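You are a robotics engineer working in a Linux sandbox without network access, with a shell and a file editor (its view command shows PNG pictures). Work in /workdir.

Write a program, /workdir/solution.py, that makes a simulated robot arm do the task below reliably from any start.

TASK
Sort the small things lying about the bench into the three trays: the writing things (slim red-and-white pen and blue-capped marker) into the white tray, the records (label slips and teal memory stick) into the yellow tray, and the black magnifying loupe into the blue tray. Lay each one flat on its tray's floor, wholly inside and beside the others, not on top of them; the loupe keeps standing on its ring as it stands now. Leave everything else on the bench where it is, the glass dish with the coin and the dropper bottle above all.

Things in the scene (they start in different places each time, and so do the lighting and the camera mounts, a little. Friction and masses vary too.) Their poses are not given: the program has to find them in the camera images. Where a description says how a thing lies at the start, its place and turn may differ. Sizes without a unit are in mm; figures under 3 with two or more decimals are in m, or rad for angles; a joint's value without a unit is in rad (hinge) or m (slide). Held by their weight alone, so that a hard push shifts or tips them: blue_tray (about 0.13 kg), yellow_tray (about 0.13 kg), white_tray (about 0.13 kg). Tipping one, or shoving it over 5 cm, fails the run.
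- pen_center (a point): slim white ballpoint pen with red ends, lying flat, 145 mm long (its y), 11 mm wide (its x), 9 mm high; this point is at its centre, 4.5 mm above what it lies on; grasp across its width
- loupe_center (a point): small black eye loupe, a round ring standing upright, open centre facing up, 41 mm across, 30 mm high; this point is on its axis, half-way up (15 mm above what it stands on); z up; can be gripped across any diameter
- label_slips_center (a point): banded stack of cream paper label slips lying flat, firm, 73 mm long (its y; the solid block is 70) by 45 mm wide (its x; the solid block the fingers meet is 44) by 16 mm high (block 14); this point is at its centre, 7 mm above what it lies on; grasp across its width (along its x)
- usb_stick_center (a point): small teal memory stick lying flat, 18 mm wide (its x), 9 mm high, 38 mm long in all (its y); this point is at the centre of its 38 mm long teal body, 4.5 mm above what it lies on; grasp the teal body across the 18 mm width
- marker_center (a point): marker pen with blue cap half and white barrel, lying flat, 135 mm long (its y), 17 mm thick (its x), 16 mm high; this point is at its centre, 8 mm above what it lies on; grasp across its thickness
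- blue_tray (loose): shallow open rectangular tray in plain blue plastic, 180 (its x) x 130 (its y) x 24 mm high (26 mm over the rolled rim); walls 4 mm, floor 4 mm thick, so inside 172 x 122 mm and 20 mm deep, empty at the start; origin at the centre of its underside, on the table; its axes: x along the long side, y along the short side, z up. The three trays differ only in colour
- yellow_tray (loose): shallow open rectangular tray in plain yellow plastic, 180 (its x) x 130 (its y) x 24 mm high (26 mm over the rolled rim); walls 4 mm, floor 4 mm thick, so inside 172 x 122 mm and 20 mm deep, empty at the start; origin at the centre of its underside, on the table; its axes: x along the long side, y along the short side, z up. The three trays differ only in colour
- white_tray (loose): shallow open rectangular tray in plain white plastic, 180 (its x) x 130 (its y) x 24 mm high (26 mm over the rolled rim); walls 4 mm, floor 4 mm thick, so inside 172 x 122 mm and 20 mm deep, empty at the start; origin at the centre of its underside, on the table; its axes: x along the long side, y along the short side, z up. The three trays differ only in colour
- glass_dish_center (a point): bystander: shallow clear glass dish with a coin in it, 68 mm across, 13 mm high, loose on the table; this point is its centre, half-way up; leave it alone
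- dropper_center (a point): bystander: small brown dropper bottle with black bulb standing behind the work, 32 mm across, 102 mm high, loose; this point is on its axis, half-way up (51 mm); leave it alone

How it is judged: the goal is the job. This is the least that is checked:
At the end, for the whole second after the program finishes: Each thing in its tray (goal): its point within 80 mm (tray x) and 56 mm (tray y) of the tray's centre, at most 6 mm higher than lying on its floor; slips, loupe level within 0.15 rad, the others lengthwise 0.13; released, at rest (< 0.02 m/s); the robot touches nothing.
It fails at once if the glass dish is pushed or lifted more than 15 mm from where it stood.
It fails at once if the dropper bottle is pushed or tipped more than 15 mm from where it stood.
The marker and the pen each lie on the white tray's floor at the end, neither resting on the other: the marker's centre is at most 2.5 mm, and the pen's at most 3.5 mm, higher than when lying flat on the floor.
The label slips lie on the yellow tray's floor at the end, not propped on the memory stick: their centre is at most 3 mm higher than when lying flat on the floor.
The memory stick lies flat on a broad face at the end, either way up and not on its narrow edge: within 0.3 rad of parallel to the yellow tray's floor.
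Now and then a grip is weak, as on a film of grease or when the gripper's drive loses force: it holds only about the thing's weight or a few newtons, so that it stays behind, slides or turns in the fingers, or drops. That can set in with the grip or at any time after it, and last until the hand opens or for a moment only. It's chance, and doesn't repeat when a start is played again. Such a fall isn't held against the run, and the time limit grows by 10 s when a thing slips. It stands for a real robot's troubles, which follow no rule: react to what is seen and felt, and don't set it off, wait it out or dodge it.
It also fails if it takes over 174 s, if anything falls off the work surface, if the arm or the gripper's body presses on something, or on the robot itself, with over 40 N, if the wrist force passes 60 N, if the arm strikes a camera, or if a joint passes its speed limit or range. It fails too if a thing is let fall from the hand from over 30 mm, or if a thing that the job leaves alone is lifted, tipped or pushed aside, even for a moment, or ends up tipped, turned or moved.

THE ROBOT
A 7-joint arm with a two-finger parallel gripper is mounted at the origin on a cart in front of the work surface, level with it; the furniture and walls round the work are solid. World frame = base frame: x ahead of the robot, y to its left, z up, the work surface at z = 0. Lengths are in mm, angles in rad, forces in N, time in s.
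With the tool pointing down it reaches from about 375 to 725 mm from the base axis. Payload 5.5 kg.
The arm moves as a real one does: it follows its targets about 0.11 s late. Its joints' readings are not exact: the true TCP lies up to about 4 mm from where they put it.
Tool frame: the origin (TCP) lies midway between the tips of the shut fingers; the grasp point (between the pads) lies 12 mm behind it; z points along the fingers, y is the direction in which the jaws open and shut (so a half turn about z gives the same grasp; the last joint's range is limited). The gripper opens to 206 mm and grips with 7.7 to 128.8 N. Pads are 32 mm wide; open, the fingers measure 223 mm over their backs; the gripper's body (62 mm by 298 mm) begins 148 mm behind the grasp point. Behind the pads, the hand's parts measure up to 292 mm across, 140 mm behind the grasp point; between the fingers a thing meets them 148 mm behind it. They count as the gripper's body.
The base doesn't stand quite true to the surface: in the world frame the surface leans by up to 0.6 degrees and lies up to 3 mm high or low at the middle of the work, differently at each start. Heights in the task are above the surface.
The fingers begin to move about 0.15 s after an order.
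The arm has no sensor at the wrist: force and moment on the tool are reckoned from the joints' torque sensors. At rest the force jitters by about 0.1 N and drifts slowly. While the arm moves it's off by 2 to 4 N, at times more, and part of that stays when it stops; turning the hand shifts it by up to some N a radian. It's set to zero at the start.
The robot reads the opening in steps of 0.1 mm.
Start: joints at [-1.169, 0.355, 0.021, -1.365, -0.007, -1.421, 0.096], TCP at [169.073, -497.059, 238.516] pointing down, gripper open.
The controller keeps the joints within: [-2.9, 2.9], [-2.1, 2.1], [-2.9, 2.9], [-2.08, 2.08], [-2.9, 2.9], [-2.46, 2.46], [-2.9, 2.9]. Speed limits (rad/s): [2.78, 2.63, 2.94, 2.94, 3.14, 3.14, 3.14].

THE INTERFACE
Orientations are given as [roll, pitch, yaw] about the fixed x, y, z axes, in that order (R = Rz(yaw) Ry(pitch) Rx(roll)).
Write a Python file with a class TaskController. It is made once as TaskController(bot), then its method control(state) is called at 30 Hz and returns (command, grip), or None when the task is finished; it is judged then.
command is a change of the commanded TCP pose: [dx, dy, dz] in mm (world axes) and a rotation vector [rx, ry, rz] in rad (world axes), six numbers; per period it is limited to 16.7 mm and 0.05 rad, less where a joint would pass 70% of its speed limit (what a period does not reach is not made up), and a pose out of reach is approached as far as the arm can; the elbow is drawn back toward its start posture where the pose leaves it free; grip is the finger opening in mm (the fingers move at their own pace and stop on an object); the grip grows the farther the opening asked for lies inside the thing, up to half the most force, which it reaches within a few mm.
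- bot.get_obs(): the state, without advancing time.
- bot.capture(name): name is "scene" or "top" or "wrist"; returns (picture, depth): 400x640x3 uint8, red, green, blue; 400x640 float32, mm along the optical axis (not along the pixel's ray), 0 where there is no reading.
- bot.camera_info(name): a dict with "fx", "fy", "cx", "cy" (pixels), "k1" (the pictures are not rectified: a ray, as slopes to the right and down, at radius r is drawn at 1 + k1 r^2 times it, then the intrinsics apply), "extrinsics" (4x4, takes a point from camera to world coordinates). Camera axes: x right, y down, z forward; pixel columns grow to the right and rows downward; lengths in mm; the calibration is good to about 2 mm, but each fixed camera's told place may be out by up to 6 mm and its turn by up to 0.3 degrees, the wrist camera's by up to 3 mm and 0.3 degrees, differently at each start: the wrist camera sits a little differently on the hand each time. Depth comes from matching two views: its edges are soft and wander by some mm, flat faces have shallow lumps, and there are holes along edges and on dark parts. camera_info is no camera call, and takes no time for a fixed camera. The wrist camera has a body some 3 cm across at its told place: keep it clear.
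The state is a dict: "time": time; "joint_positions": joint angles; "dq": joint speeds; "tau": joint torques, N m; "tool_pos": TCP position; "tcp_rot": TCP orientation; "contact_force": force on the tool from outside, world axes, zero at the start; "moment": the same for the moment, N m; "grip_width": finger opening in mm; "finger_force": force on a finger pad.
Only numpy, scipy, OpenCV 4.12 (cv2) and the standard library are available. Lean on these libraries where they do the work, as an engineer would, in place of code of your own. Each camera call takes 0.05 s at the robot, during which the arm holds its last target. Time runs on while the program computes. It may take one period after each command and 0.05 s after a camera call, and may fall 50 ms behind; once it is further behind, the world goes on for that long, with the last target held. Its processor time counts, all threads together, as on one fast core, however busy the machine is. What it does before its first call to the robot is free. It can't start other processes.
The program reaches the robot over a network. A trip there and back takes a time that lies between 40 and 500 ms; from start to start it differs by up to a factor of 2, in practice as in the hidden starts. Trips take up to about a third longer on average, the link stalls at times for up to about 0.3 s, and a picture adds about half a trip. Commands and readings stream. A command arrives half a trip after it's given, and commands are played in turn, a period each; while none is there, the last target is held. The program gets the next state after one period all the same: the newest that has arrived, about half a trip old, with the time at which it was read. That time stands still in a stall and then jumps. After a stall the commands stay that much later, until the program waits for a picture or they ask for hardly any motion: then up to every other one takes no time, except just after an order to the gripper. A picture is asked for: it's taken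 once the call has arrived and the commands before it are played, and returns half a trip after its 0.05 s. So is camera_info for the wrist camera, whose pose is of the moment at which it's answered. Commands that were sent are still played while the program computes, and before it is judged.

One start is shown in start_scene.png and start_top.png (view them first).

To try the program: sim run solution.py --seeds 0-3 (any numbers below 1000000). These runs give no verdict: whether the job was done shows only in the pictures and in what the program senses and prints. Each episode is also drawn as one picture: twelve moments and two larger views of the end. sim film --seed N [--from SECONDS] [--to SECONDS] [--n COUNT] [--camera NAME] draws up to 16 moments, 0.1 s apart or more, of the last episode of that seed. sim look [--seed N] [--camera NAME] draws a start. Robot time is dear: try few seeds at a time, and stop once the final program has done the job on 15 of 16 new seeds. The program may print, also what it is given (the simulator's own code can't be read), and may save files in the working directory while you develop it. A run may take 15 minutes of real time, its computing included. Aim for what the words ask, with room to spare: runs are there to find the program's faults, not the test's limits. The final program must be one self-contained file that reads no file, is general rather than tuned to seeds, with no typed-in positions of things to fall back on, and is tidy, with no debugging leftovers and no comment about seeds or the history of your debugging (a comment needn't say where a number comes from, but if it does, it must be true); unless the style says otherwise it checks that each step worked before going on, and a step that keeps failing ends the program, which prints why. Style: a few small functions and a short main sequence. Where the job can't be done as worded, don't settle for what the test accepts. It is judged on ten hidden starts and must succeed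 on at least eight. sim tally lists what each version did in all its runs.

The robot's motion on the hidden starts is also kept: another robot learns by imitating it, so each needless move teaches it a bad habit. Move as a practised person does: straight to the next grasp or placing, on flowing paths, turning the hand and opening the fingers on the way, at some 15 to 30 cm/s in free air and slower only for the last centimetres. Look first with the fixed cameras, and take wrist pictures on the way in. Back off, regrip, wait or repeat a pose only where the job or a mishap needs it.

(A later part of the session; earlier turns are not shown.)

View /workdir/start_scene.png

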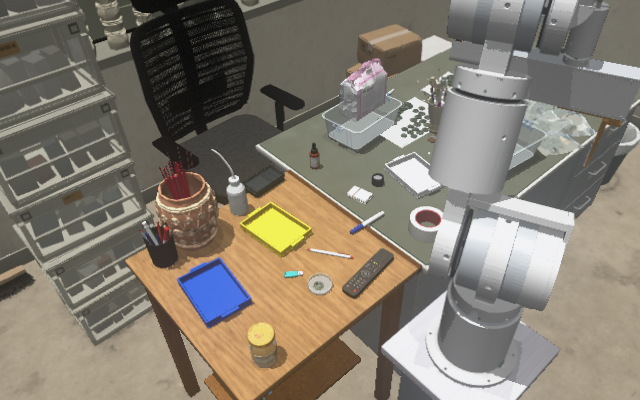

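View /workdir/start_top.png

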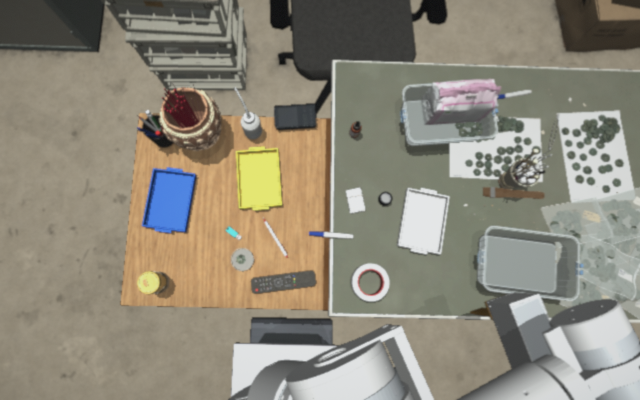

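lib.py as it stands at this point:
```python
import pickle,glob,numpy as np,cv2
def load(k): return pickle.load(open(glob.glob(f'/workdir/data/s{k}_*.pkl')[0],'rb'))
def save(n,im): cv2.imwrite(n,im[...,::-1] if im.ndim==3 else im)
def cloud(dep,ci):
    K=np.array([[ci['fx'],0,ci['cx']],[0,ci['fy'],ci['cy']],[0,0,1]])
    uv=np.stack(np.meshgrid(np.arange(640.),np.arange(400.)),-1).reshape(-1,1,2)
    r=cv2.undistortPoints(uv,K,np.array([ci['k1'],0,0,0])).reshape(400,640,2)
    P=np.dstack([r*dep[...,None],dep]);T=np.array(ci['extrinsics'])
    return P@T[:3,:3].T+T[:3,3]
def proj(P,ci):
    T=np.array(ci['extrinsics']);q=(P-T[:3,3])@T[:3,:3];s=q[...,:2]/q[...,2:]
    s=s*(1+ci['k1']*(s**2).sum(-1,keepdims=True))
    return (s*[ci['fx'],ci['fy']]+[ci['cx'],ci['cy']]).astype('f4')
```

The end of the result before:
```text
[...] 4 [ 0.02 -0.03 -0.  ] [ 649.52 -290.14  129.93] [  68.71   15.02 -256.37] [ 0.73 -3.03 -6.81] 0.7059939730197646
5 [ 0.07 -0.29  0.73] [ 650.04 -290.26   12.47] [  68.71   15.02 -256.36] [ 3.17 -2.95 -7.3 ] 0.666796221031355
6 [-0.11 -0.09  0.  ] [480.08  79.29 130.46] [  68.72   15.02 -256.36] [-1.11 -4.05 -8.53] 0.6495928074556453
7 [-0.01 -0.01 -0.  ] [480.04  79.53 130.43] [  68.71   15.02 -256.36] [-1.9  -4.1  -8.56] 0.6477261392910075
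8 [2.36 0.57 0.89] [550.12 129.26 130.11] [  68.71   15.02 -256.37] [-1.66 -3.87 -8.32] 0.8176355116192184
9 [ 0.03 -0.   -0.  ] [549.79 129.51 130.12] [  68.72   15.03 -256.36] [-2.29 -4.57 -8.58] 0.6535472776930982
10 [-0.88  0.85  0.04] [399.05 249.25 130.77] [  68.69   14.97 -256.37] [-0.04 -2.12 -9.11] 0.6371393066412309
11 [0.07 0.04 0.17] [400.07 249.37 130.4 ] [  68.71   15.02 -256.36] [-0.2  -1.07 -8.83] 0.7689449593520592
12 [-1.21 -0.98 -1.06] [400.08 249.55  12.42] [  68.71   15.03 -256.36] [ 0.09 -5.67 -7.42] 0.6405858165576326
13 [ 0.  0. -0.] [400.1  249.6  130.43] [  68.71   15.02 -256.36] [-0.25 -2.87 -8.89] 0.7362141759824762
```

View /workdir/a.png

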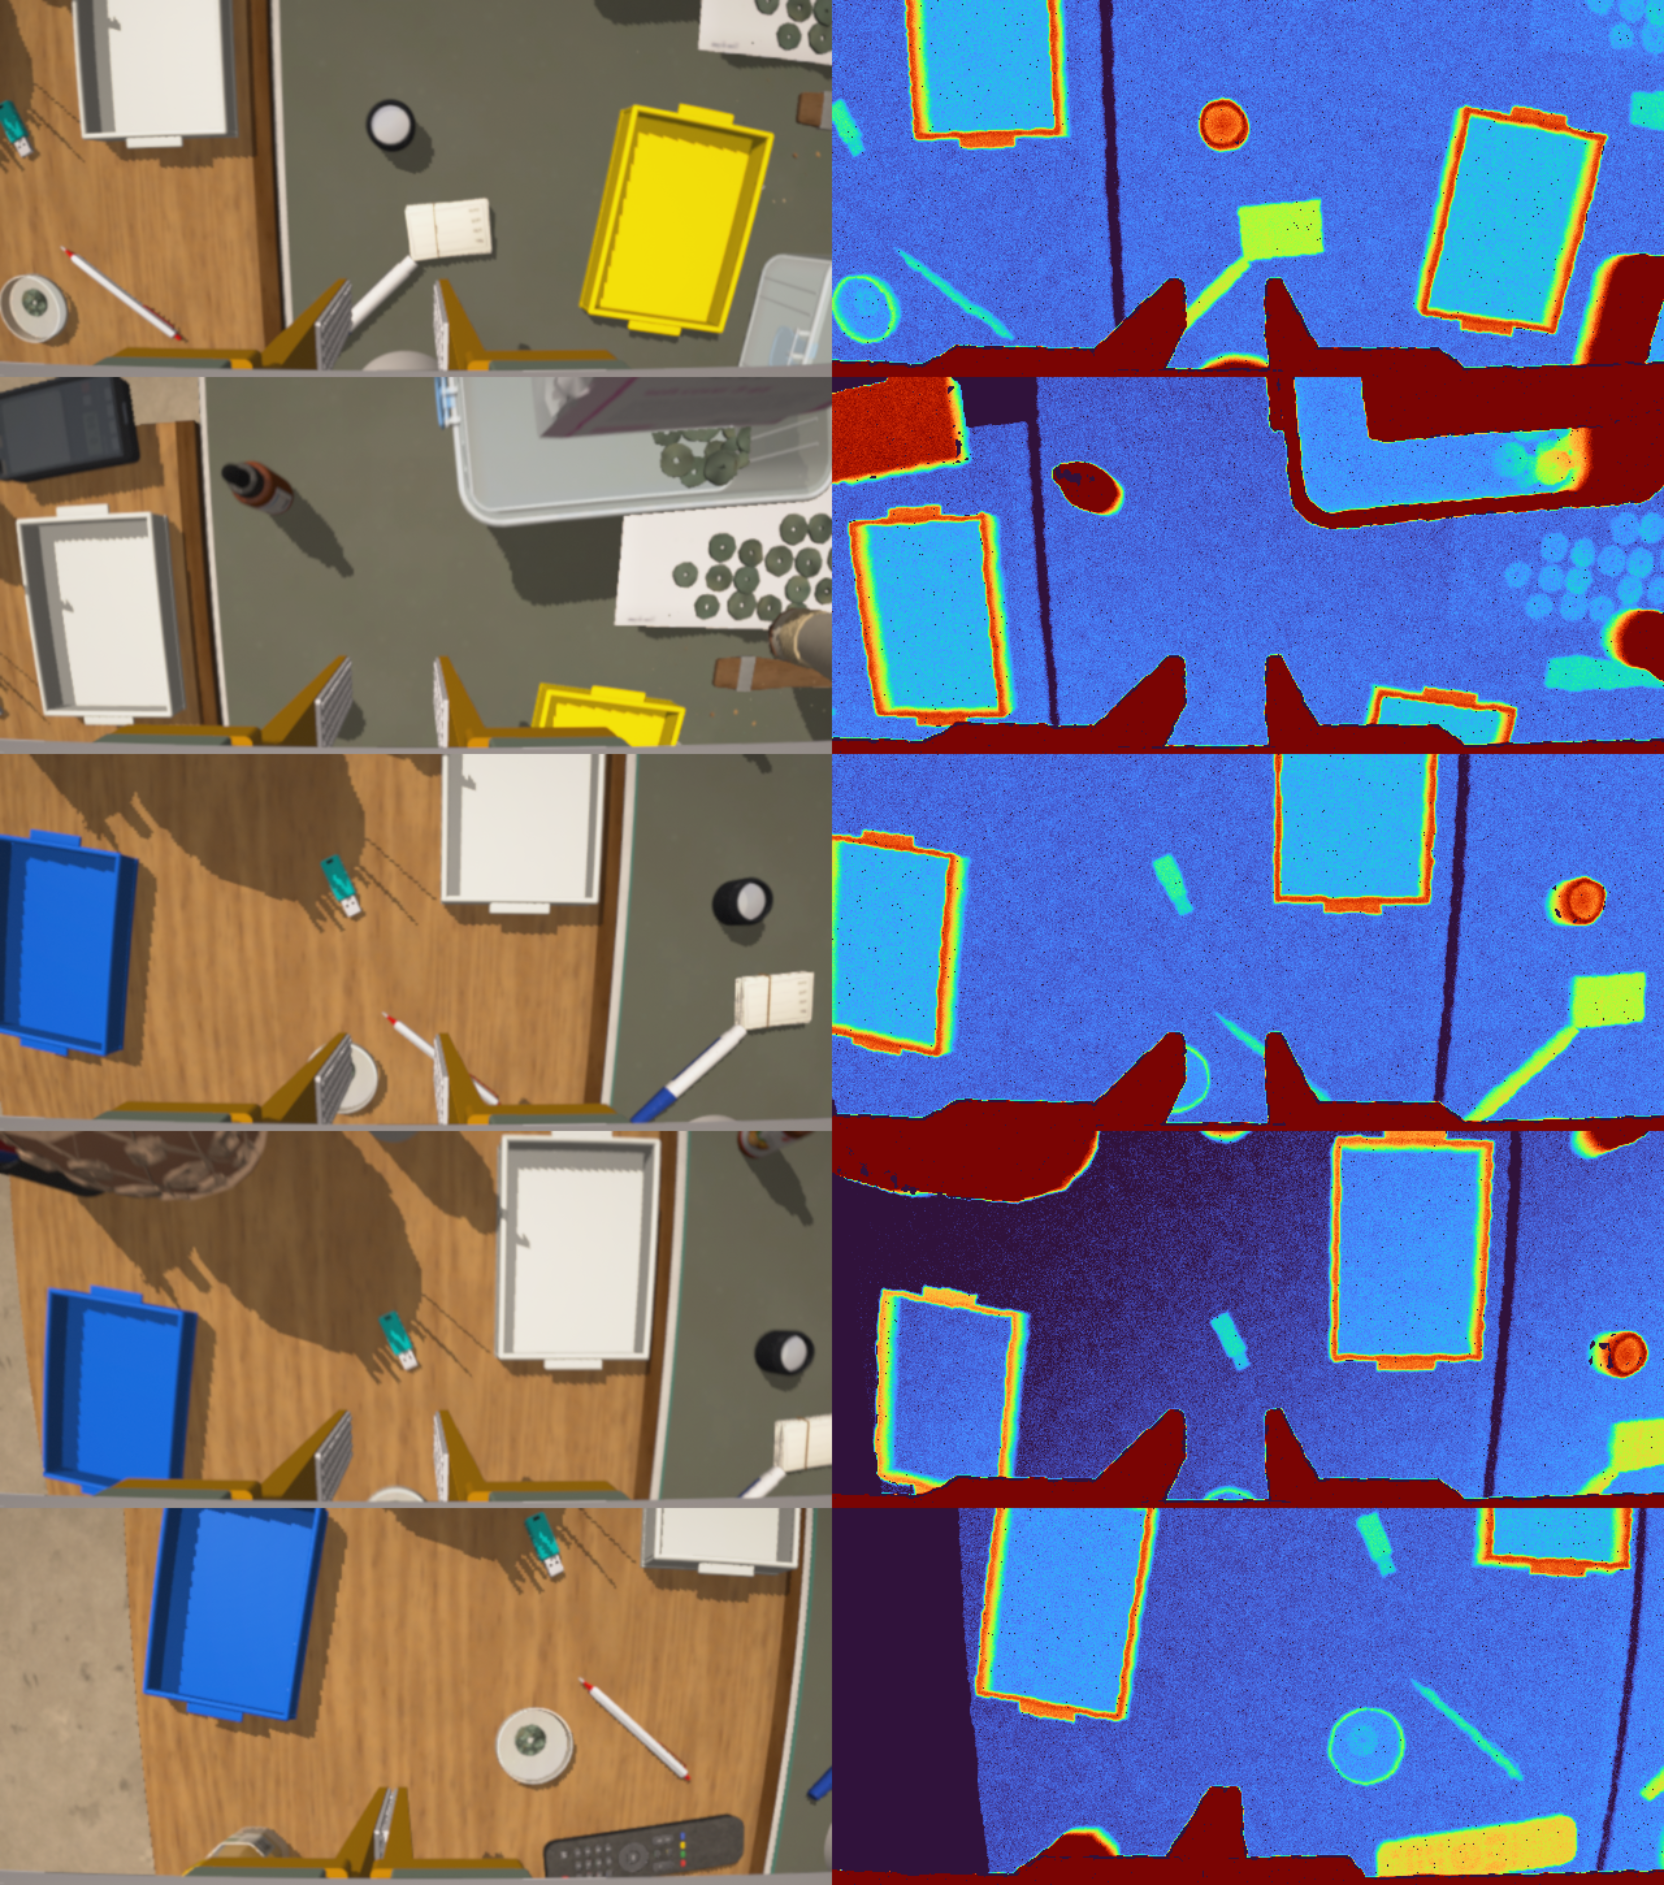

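```bash
cd /workdir; cat > v3.py <<'E'
from lib import *
from scipy.spatial.transform import Rotation as R
np.set_printoptions(linewidth=250,precision=2,suppress=True)
def fit(A,b,ts=(3,2,1.5,1.5)):
    ok=abs(b-np.median(b))<4
    for t in ts:
        c=np.linalg.lstsq(A[ok],b[ok],rcond=None)[0];r=b-A@c;ok=abs(r)<t
    return c,r[ok].std()
def an(im,dep,ci,st):
    Rt=R.from_euler('xyz',st['tcp_rot']).as_matrix()
    P=(cloud(dep,ci)-st['tool_pos'])@Rt
    B=P[295:370,100:540][dep[295:370,100:540]>0]
    c,s=fit(np.c_[B[:,:2]-B[:,:2].mean(0),np.ones(len(B))],B[:,2])
    c2,s2=fit(np.c_[B[:,1],B[:,2]+180,np.ones(len(B))],B[:,0])
    o=[np.percentile(B[:,0],[5,95]),np.percentile(B[:,2],[5,95]),c2*[1e3,1e3,1],round(s2,2)]
    g=im.astype(float).sum(2)
    o.append([np.argmax((dep[200:,u]<120)&(dep[200:,u]>0))+200 for u in (220,300,380)]*np.ones(3))
    P=P[(dep>0)&(dep<290)];w=st['grip_width']/2
    for s in (1,-1):
        Q=P[(abs(P[:,1]*s-w)<6)&(P[:,2]>-55)&(P[:,2]<-8)&(abs(P[:,0])<10)]
        if len(Q)>20:
            c,_=fit(np.c_[Q[:,2]+30,np.ones(len(Q))],Q[:,1]-s*w);o+=[c*[1e3,1]]
    print(*o)
for k in range(12):
    d=load(k);an(*d['wrist'],d['st'])
log,pics=pickle.load(open('data/e_311456.pkl','rb'))
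for k,(im,dep,ci,st,st2,n) in enumerate(pics):
    P=cloud(dep,ci)
    Q=P[(dep>0)&(abs(P[...,2]+8)<4)&(np.linalg.norm(P[...,:2]-st['tool_pos'][:2],axis=-1)<150)]
    if len(Q)>100:
        c,s=fit(np.c_[Q[:,:2]-st['tool_pos'][:2],np.ones(len(Q))],Q[:,2]);print(k,st2['tool_pos'],c*[1e3,1e3,1],s)
im,dep,ci,st,st2,n=pics[7]
P=(cloud(dep,ci)-st2['tool_pos'])@R.from_euler('xyz',st2['tcp_rot']).as_matrix()
hsv=cv2.cvtColor(im,cv2.COLOR_RGB2HSV)
P=P[(dep>0)&(hsv[...,1]>190)&(P[...,2]<10)]
for z in range(0,-170,-10):
    Q=P[abs(P[:,2]-z)<3]
    if len(Q): print(z,np.percentile(Q[:,1],[1,99]),np.percentile(Q[:,0],[50,98]))
E
python3 v3.py
```

```text
[28.47 29.66] [-203.73 -176.52] [ 0.85 -3.53 29.01] 0.36 [287. 286. 286.] [-10.43   0.66] [ 2.66 -0.26]
[28.97 30.14] [-204.41 -177.6 ] [ 0.56 -3.15 29.51] 0.36 [285. 285. 283.] [-1.35 -2.1 ] [ 1.96 -2.98]
[27.64 28.86] [-202.66 -175.2 ] [-3.26 -2.52 28.28] 0.36 [286. 286. 287.] [3.36 0.73] [16.35 -0.35]
[30.34 31.51] [-206.2  -180.23] [-0.47 -3.84 30.87] 0.36 [282. 281. 281.] [16.88 -0.06] [-7.14 -1.06]
[32.35 33.54] [-208.87 -184.38] [-2.97 -1.54 32.96] 0.35 [271. 272. 272.] [8.7  0.77] [-7.66 -0.06]
[30.99 32.17] [-207.05 -181.62] [ 2.17 -3.73 31.49] 0.35 [274. 274. 274.] [-1.69  0.04] [-4.54 -0.92]
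[29.7 30.9] [-205.41 -179.28] [ 0.93 -4.59 30.22] 0.36 [284. 283. 284.] [13.22  0.78] [-5.18  0.14]
[30.05 31.25] [-205.88 -179.91] [ 2.41 -5.26 30.53] 0.35 [280. 280. 280.] [16.93 -0.92] [11.54 -0.93]
[29.61 30.8 ] [-205.22 -179.23] [-0.56 -0.18 30.22] 0.36 [282. 282. 281.] [6.45 1.22] [2.62 0.49]
[29.13 30.36] [-204.64 -178.15] [-3.31 -3.14 29.75] 0.36 [282. 282. 284.] [ 9.54 -0.91] [ 8.87 -1.64]
[28.6  29.79] [-203.9  -176.87] [ 0.38 -1.93 29.17] 0.36 [283. 283. 282.] [-5.09 -2.21] [ 9.34 -2.65]
[27.48 28.67] [-202.48 -174.8 ] [-1.26 -4.12 28.05] 0.36 [285. 285. 286.] [9.2  1.53] [ 9.65 -0.06]
0 [ 168.97 -496.67  238.1 ] [ 3.41  2.63 -8.68] 0.7316623961401748
1 [ 470.34 -230.68  130.48] [-1.68 -5.93 -7.81] 0.6846975218694606
2 [ 470.26 -230.2   130.39] [-0.51 -2.08 -7.64] 0.6859977974181112
3 [ 649.35 -290.64  129.05] [-11.56  -1.82  -8.13] 0.6850217024254209
4 [ 649.52 -290.14  129.93] [-0.54 -2.23 -6.83] 0.6805210207623408
5 [ 650.04 -290.26   12.47] [ 0.92 -1.69 -7.21] 0.6362253107190575
6 [480.08  79.29 130.46] [-1.98 -4.74 -8.75] 0.6858287410200774
7 [480.04  79.53 130.43] [-2.96 -5.11 -8.84] 0.6817709569963594
8 [550.12 129.26 130.11] [ -8.69  -9.24 -10.42] 0.635439801166786
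9 [549.79 129.51 130.12] [-3.14 -5.2  -8.83] 0.6839560808368648
10 [399.05 249.25 130.77] [-1.16 -4.52 -9.58] 0.6916440719017631
11 [400.07 249.37 130.4 ] [ -4.01  -7.17 -10.39] 0.6549185019516437
12 [400.08 249.55  12.42] [-0.51 -6.47 -7.37] 0.6450727410510073
13 [400.1  249.6  130.43] [-3.24 -7.65 -9.7 ] 0.6872726445041583
0 [-32.63  31.52] [11.99 12.21]
-10 [-37.71  34.15] [12.77 13.17]
-20 [-37.15  35.13] [12.86 13.23]
-30 [-36.42  34.49] [12.46 13.3 ]
-40 [-34.44  37.67] [12.59 13.56]
-50 [-34.79  37.11] [12.88 13.42]
-60 [-40.75  36.  ] [12.85 13.31]
-70 [-36.68  36.75] [12.81 13.24]
-80 [-39.16  36.39] [13.   13.73]
-90 [-35.91  36.54] [12.42 13.64]
-100 [-38.67  37.05] [12.49 13.63]
-110 [-44.94  37.92] [12.85 13.57]
-120 [-62.84  73.35] [12.88 14.94]
-130 [-75.    72.98] [13.64 19.11]
-140 [-70.76  60.42] [22.36 23.92]
-150 [-64.34  65.46] [24.7  25.32]
-160 [-29.75 -29.01] [25.24 25.34]
```

```bash
cd /workdir; cat > v4.py <<'E'
from lib import *
from scipy.spatial.transform import Rotation as R
np.set_printoptions(linewidth=250,precision=2,suppress=True)
rows=[]
for k in range(12):
    d=load(k);im,dep,ci=d['wrist'];st=d['st'];Rt=R.from_euler('xyz',st['tcp_rot']).as_matrix()
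    P=((cloud(dep,ci)-st['tool_pos'])@Rt)[dep>0];w=st['grip_width']/2
    x0=np.median(P[(abs(P[:,2]+185)<12)&(abs(P[:,1])<50),0])-31
    row=[];o=[]
    for s in (1,-1):
        y=np.median(P[(abs(P[:,1]*s-w)<7)&(abs(P[:,2]+32)<24)&(abs(P[:,0]-x0)<10),1])
        zs=np.arange(-85,15,.25);X,Z=np.meshgrid(np.arange(20,-12,-.25)+x0,zs,indexing='ij')
        m=proj(np.dstack([X,0*X+y,Z])@Rt.T+st['tool_pos'],ci)
        I=cv2.remap(im,m,None,1);row.append(I)
        p=I[32:64].astype(float).mean(0)
        b=p[:,2]; lo=np.median(b[:30]);hi=np.median(b[(zs>-58)&(zs<-50)])
        top=zs[np.argmax(b>(lo+hi)/2)]
        p=I[40:120].astype(float).mean(0)
        g=np.linalg.norm(cv2.GaussianBlur(np.gradient(p,axis=0),(1,0),0.01,sigmaY=3),axis=1)*(abs(zs)<7)
        D=cv2.remap(dep,m,None,0)[40:120];near=((D>0)&(D<300)).mean(0)
        o.append([y-s*w,top,zs[g.argmax()],zs[(zs>-20)&(near<.5)][0]])
    o=np.array(o);print(k,round(x0,2),o[0],o[1],o.mean(0),o[:,2]-o[:,1]);rows.append(np.hstack(row))
save('a.png',np.hstack([np.vstack(rows[:6]),np.vstack(rows[6:])]))
E
python3 v4.py
```

View /workdir/a.png

```text
0 -1.95 [  0.74 -85.    -0.75  -1.75] [ -0.37 -84.    -3.    -3.75] [  0.19 -84.5   -1.88  -2.75] [84.25 81.  ]
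1 -1.46 [ -2.09 -74.25  -1.25  -3.25] [ -3.04 -83.25  -1.75  -3.75] [ -2.56 -78.75  -1.5   -3.5 ] [73.  81.5]
2 -2.7 [  0.77 -85.    -0.5   -2.25] [ -0.46 -85.     0.    -0.75] [  0.16 -85.    -0.25  -1.5 ] [84.5 85. ]
3 -0.07 [ -0.09 -84.75  -2.25  -3.75] [ -1.03 -84.5   -3.25  -5.  ] [ -0.56 -84.62  -2.75  -4.38] [82.5  81.25]
4 2.0 [  0.83 -85.     0.    -1.5 ] [ -0.09 -85.    -2.25  -2.  ] [  0.37 -85.    -1.12  -1.75] [85.   82.75]
5 0.55 [  0.05 -85.     1.5   -0.5 ] [ -0.89 -85.     0.75  -1.  ] [ -0.42 -85.     1.12  -0.75] [86.5  85.75]
6 -0.73 [  0.76 -85.    -3.25  -5.75] [  0.14 -85.    -1.5   -5.5 ] [  0.45 -85.    -2.38  -5.62] [81.75 83.5 ]
7 -0.41 [ -0.98 -84.75  -3.25  -5.  ] [ -1.02 -84.5   -3.25  -5.25] [ -1.   -84.62  -3.25  -5.12] [81.5  81.25]
8 -0.76 [  1.19 -85.    -2.25  -4.5 ] [  0.47 -83.5   -2.25  -2.75] [  0.83 -84.25  -2.25  -3.62] [82.75 81.25]
9 -1.23 [ -0.88 -85.    -2.25  -4.25] [ -1.69 -85.    -1.25  -3.5 ] [ -1.28 -85.    -1.75  -3.88] [82.75 83.75]
10 -1.81 [ -2.14 -85.     0.75  -0.5 ] [ -2.72 -85.    -1.25  -2.75] [ -2.43 -85.    -0.25  -1.62] [85.75 83.75]
11 -2.92 [  1.54 -85.    -1.    -1.75] [ -0.19 -85.     2.25   1.  ] [  0.68 -85.     0.62  -0.38] [84.   87.25]
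```

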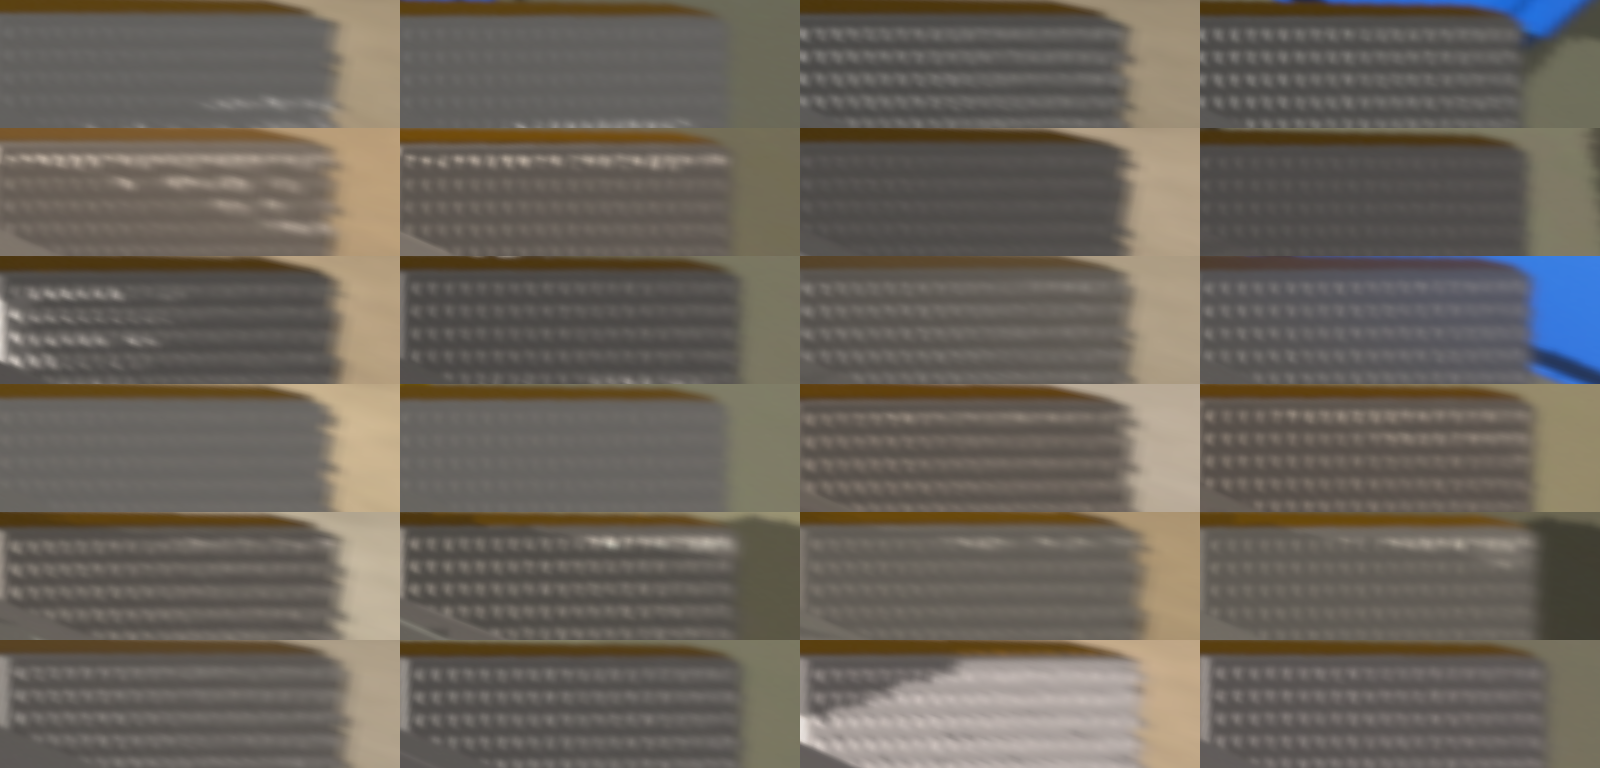

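```bash
cd /workdir; sed -i 's/np.arange(-85,15,.25)/np.arange(-100,15,.25)/; s/p=I\[32:64\].astype(float).mean(0)/p=I[28:60].astype(float).mean(0)/; s/b=p\[:,2\];/b=p[:,2]\/p[:,0];/; s/(zs>-58)&(zs<-50)/(zs>-78)\&(zs<-72)/' v4.py; python3 v4.py
cat > v5.py <<'E'
from lib import *
ims=[cv2.resize(load(k)['top'][0][150:290,190:420],None,fx=4,fy=4,interpolation=0) for k in (0,2,6,7,8,10)]
save('a.png',np.vstack([np.hstack(ims[i:i+2]) for i in range(0,6,2)]))
log,pics=pickle.load(open('data/e_311456.pkl','rb'))
save('b.png',np.vstack([cv2.resize(pics[k][0][60:290,a:a+400],None,fx=4,fy=4) for k,a in ((2,0),(7,240))]))
E
python3 v5.py
```

View /workdir/a.png

View /workdir/b.png

```text
0 -1.95 [  0.74 -90.    -0.75  -1.75] [ -0.37 -89.25  -3.    -3.75] [  0.19 -89.62  -1.88  -2.75] [89.25 86.25]
1 -1.46 [ -2.09 -90.    -1.25  -3.25] [ -3.04 -88.75  -1.75  -3.75] [ -2.56 -89.38  -1.5   -3.5 ] [88.75 87.  ]
2 -2.7 [  0.77 -89.25  -0.5   -2.25] [ -0.46 -87.5    0.    -0.75] [  0.16 -88.38  -0.25  -1.5 ] [88.75 87.5 ]
3 -0.07 [ -0.09 -90.75  -2.25  -3.75] [ -1.03 -89.5   -3.25  -5.  ] [ -0.56 -90.12  -2.75  -4.38] [88.5  86.25]
4 2.0 [  0.83 -89.     0.    -1.5 ] [ -0.09 -87.75  -2.25  -2.  ] [  0.37 -88.38  -1.12  -1.75] [89.  85.5]
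5 0.55 [  0.05 -87.5    1.5   -0.5 ] [ -0.89 -86.75   0.75  -1.  ] [ -0.42 -87.12   1.12  -0.75] [89.  87.5]
6 -0.73 [  0.76 -92.25  -3.25  -5.75] [  0.14 -91.    -1.5   -5.5 ] [  0.45 -91.62  -2.38  -5.62] [89.  89.5]
7 -0.41 [ -0.98 -90.75  -3.25  -5.  ] [ -1.02 -89.5   -3.25  -5.25] [ -1.   -90.12  -3.25  -5.12] [87.5  86.25]
8 -0.76 [  1.19 -90.5   -2.25  -4.5 ] [  0.47 -89.    -2.25  -2.75] [  0.83 -89.75  -2.25  -3.62] [88.25 86.75]
9 -1.23 [ -0.88 -90.25  -2.25  -4.25] [ -1.69 -88.75  -1.25  -3.5 ] [ -1.28 -89.5   -1.75  -3.88] [88.  87.5]
10 -1.81 [ -2.14 -88.5    0.75  -0.5 ] [ -2.72 -87.25  -1.25  -2.75] [ -2.43 -87.88  -0.25  -1.62] [89.25 86.  ]
11 -2.92 [  1.54 -88.    -1.    -1.75] [ -0.19 -86.25   2.25   1.  ] [  0.68 -87.12   0.62  -0.38] [87.  88.5]
```

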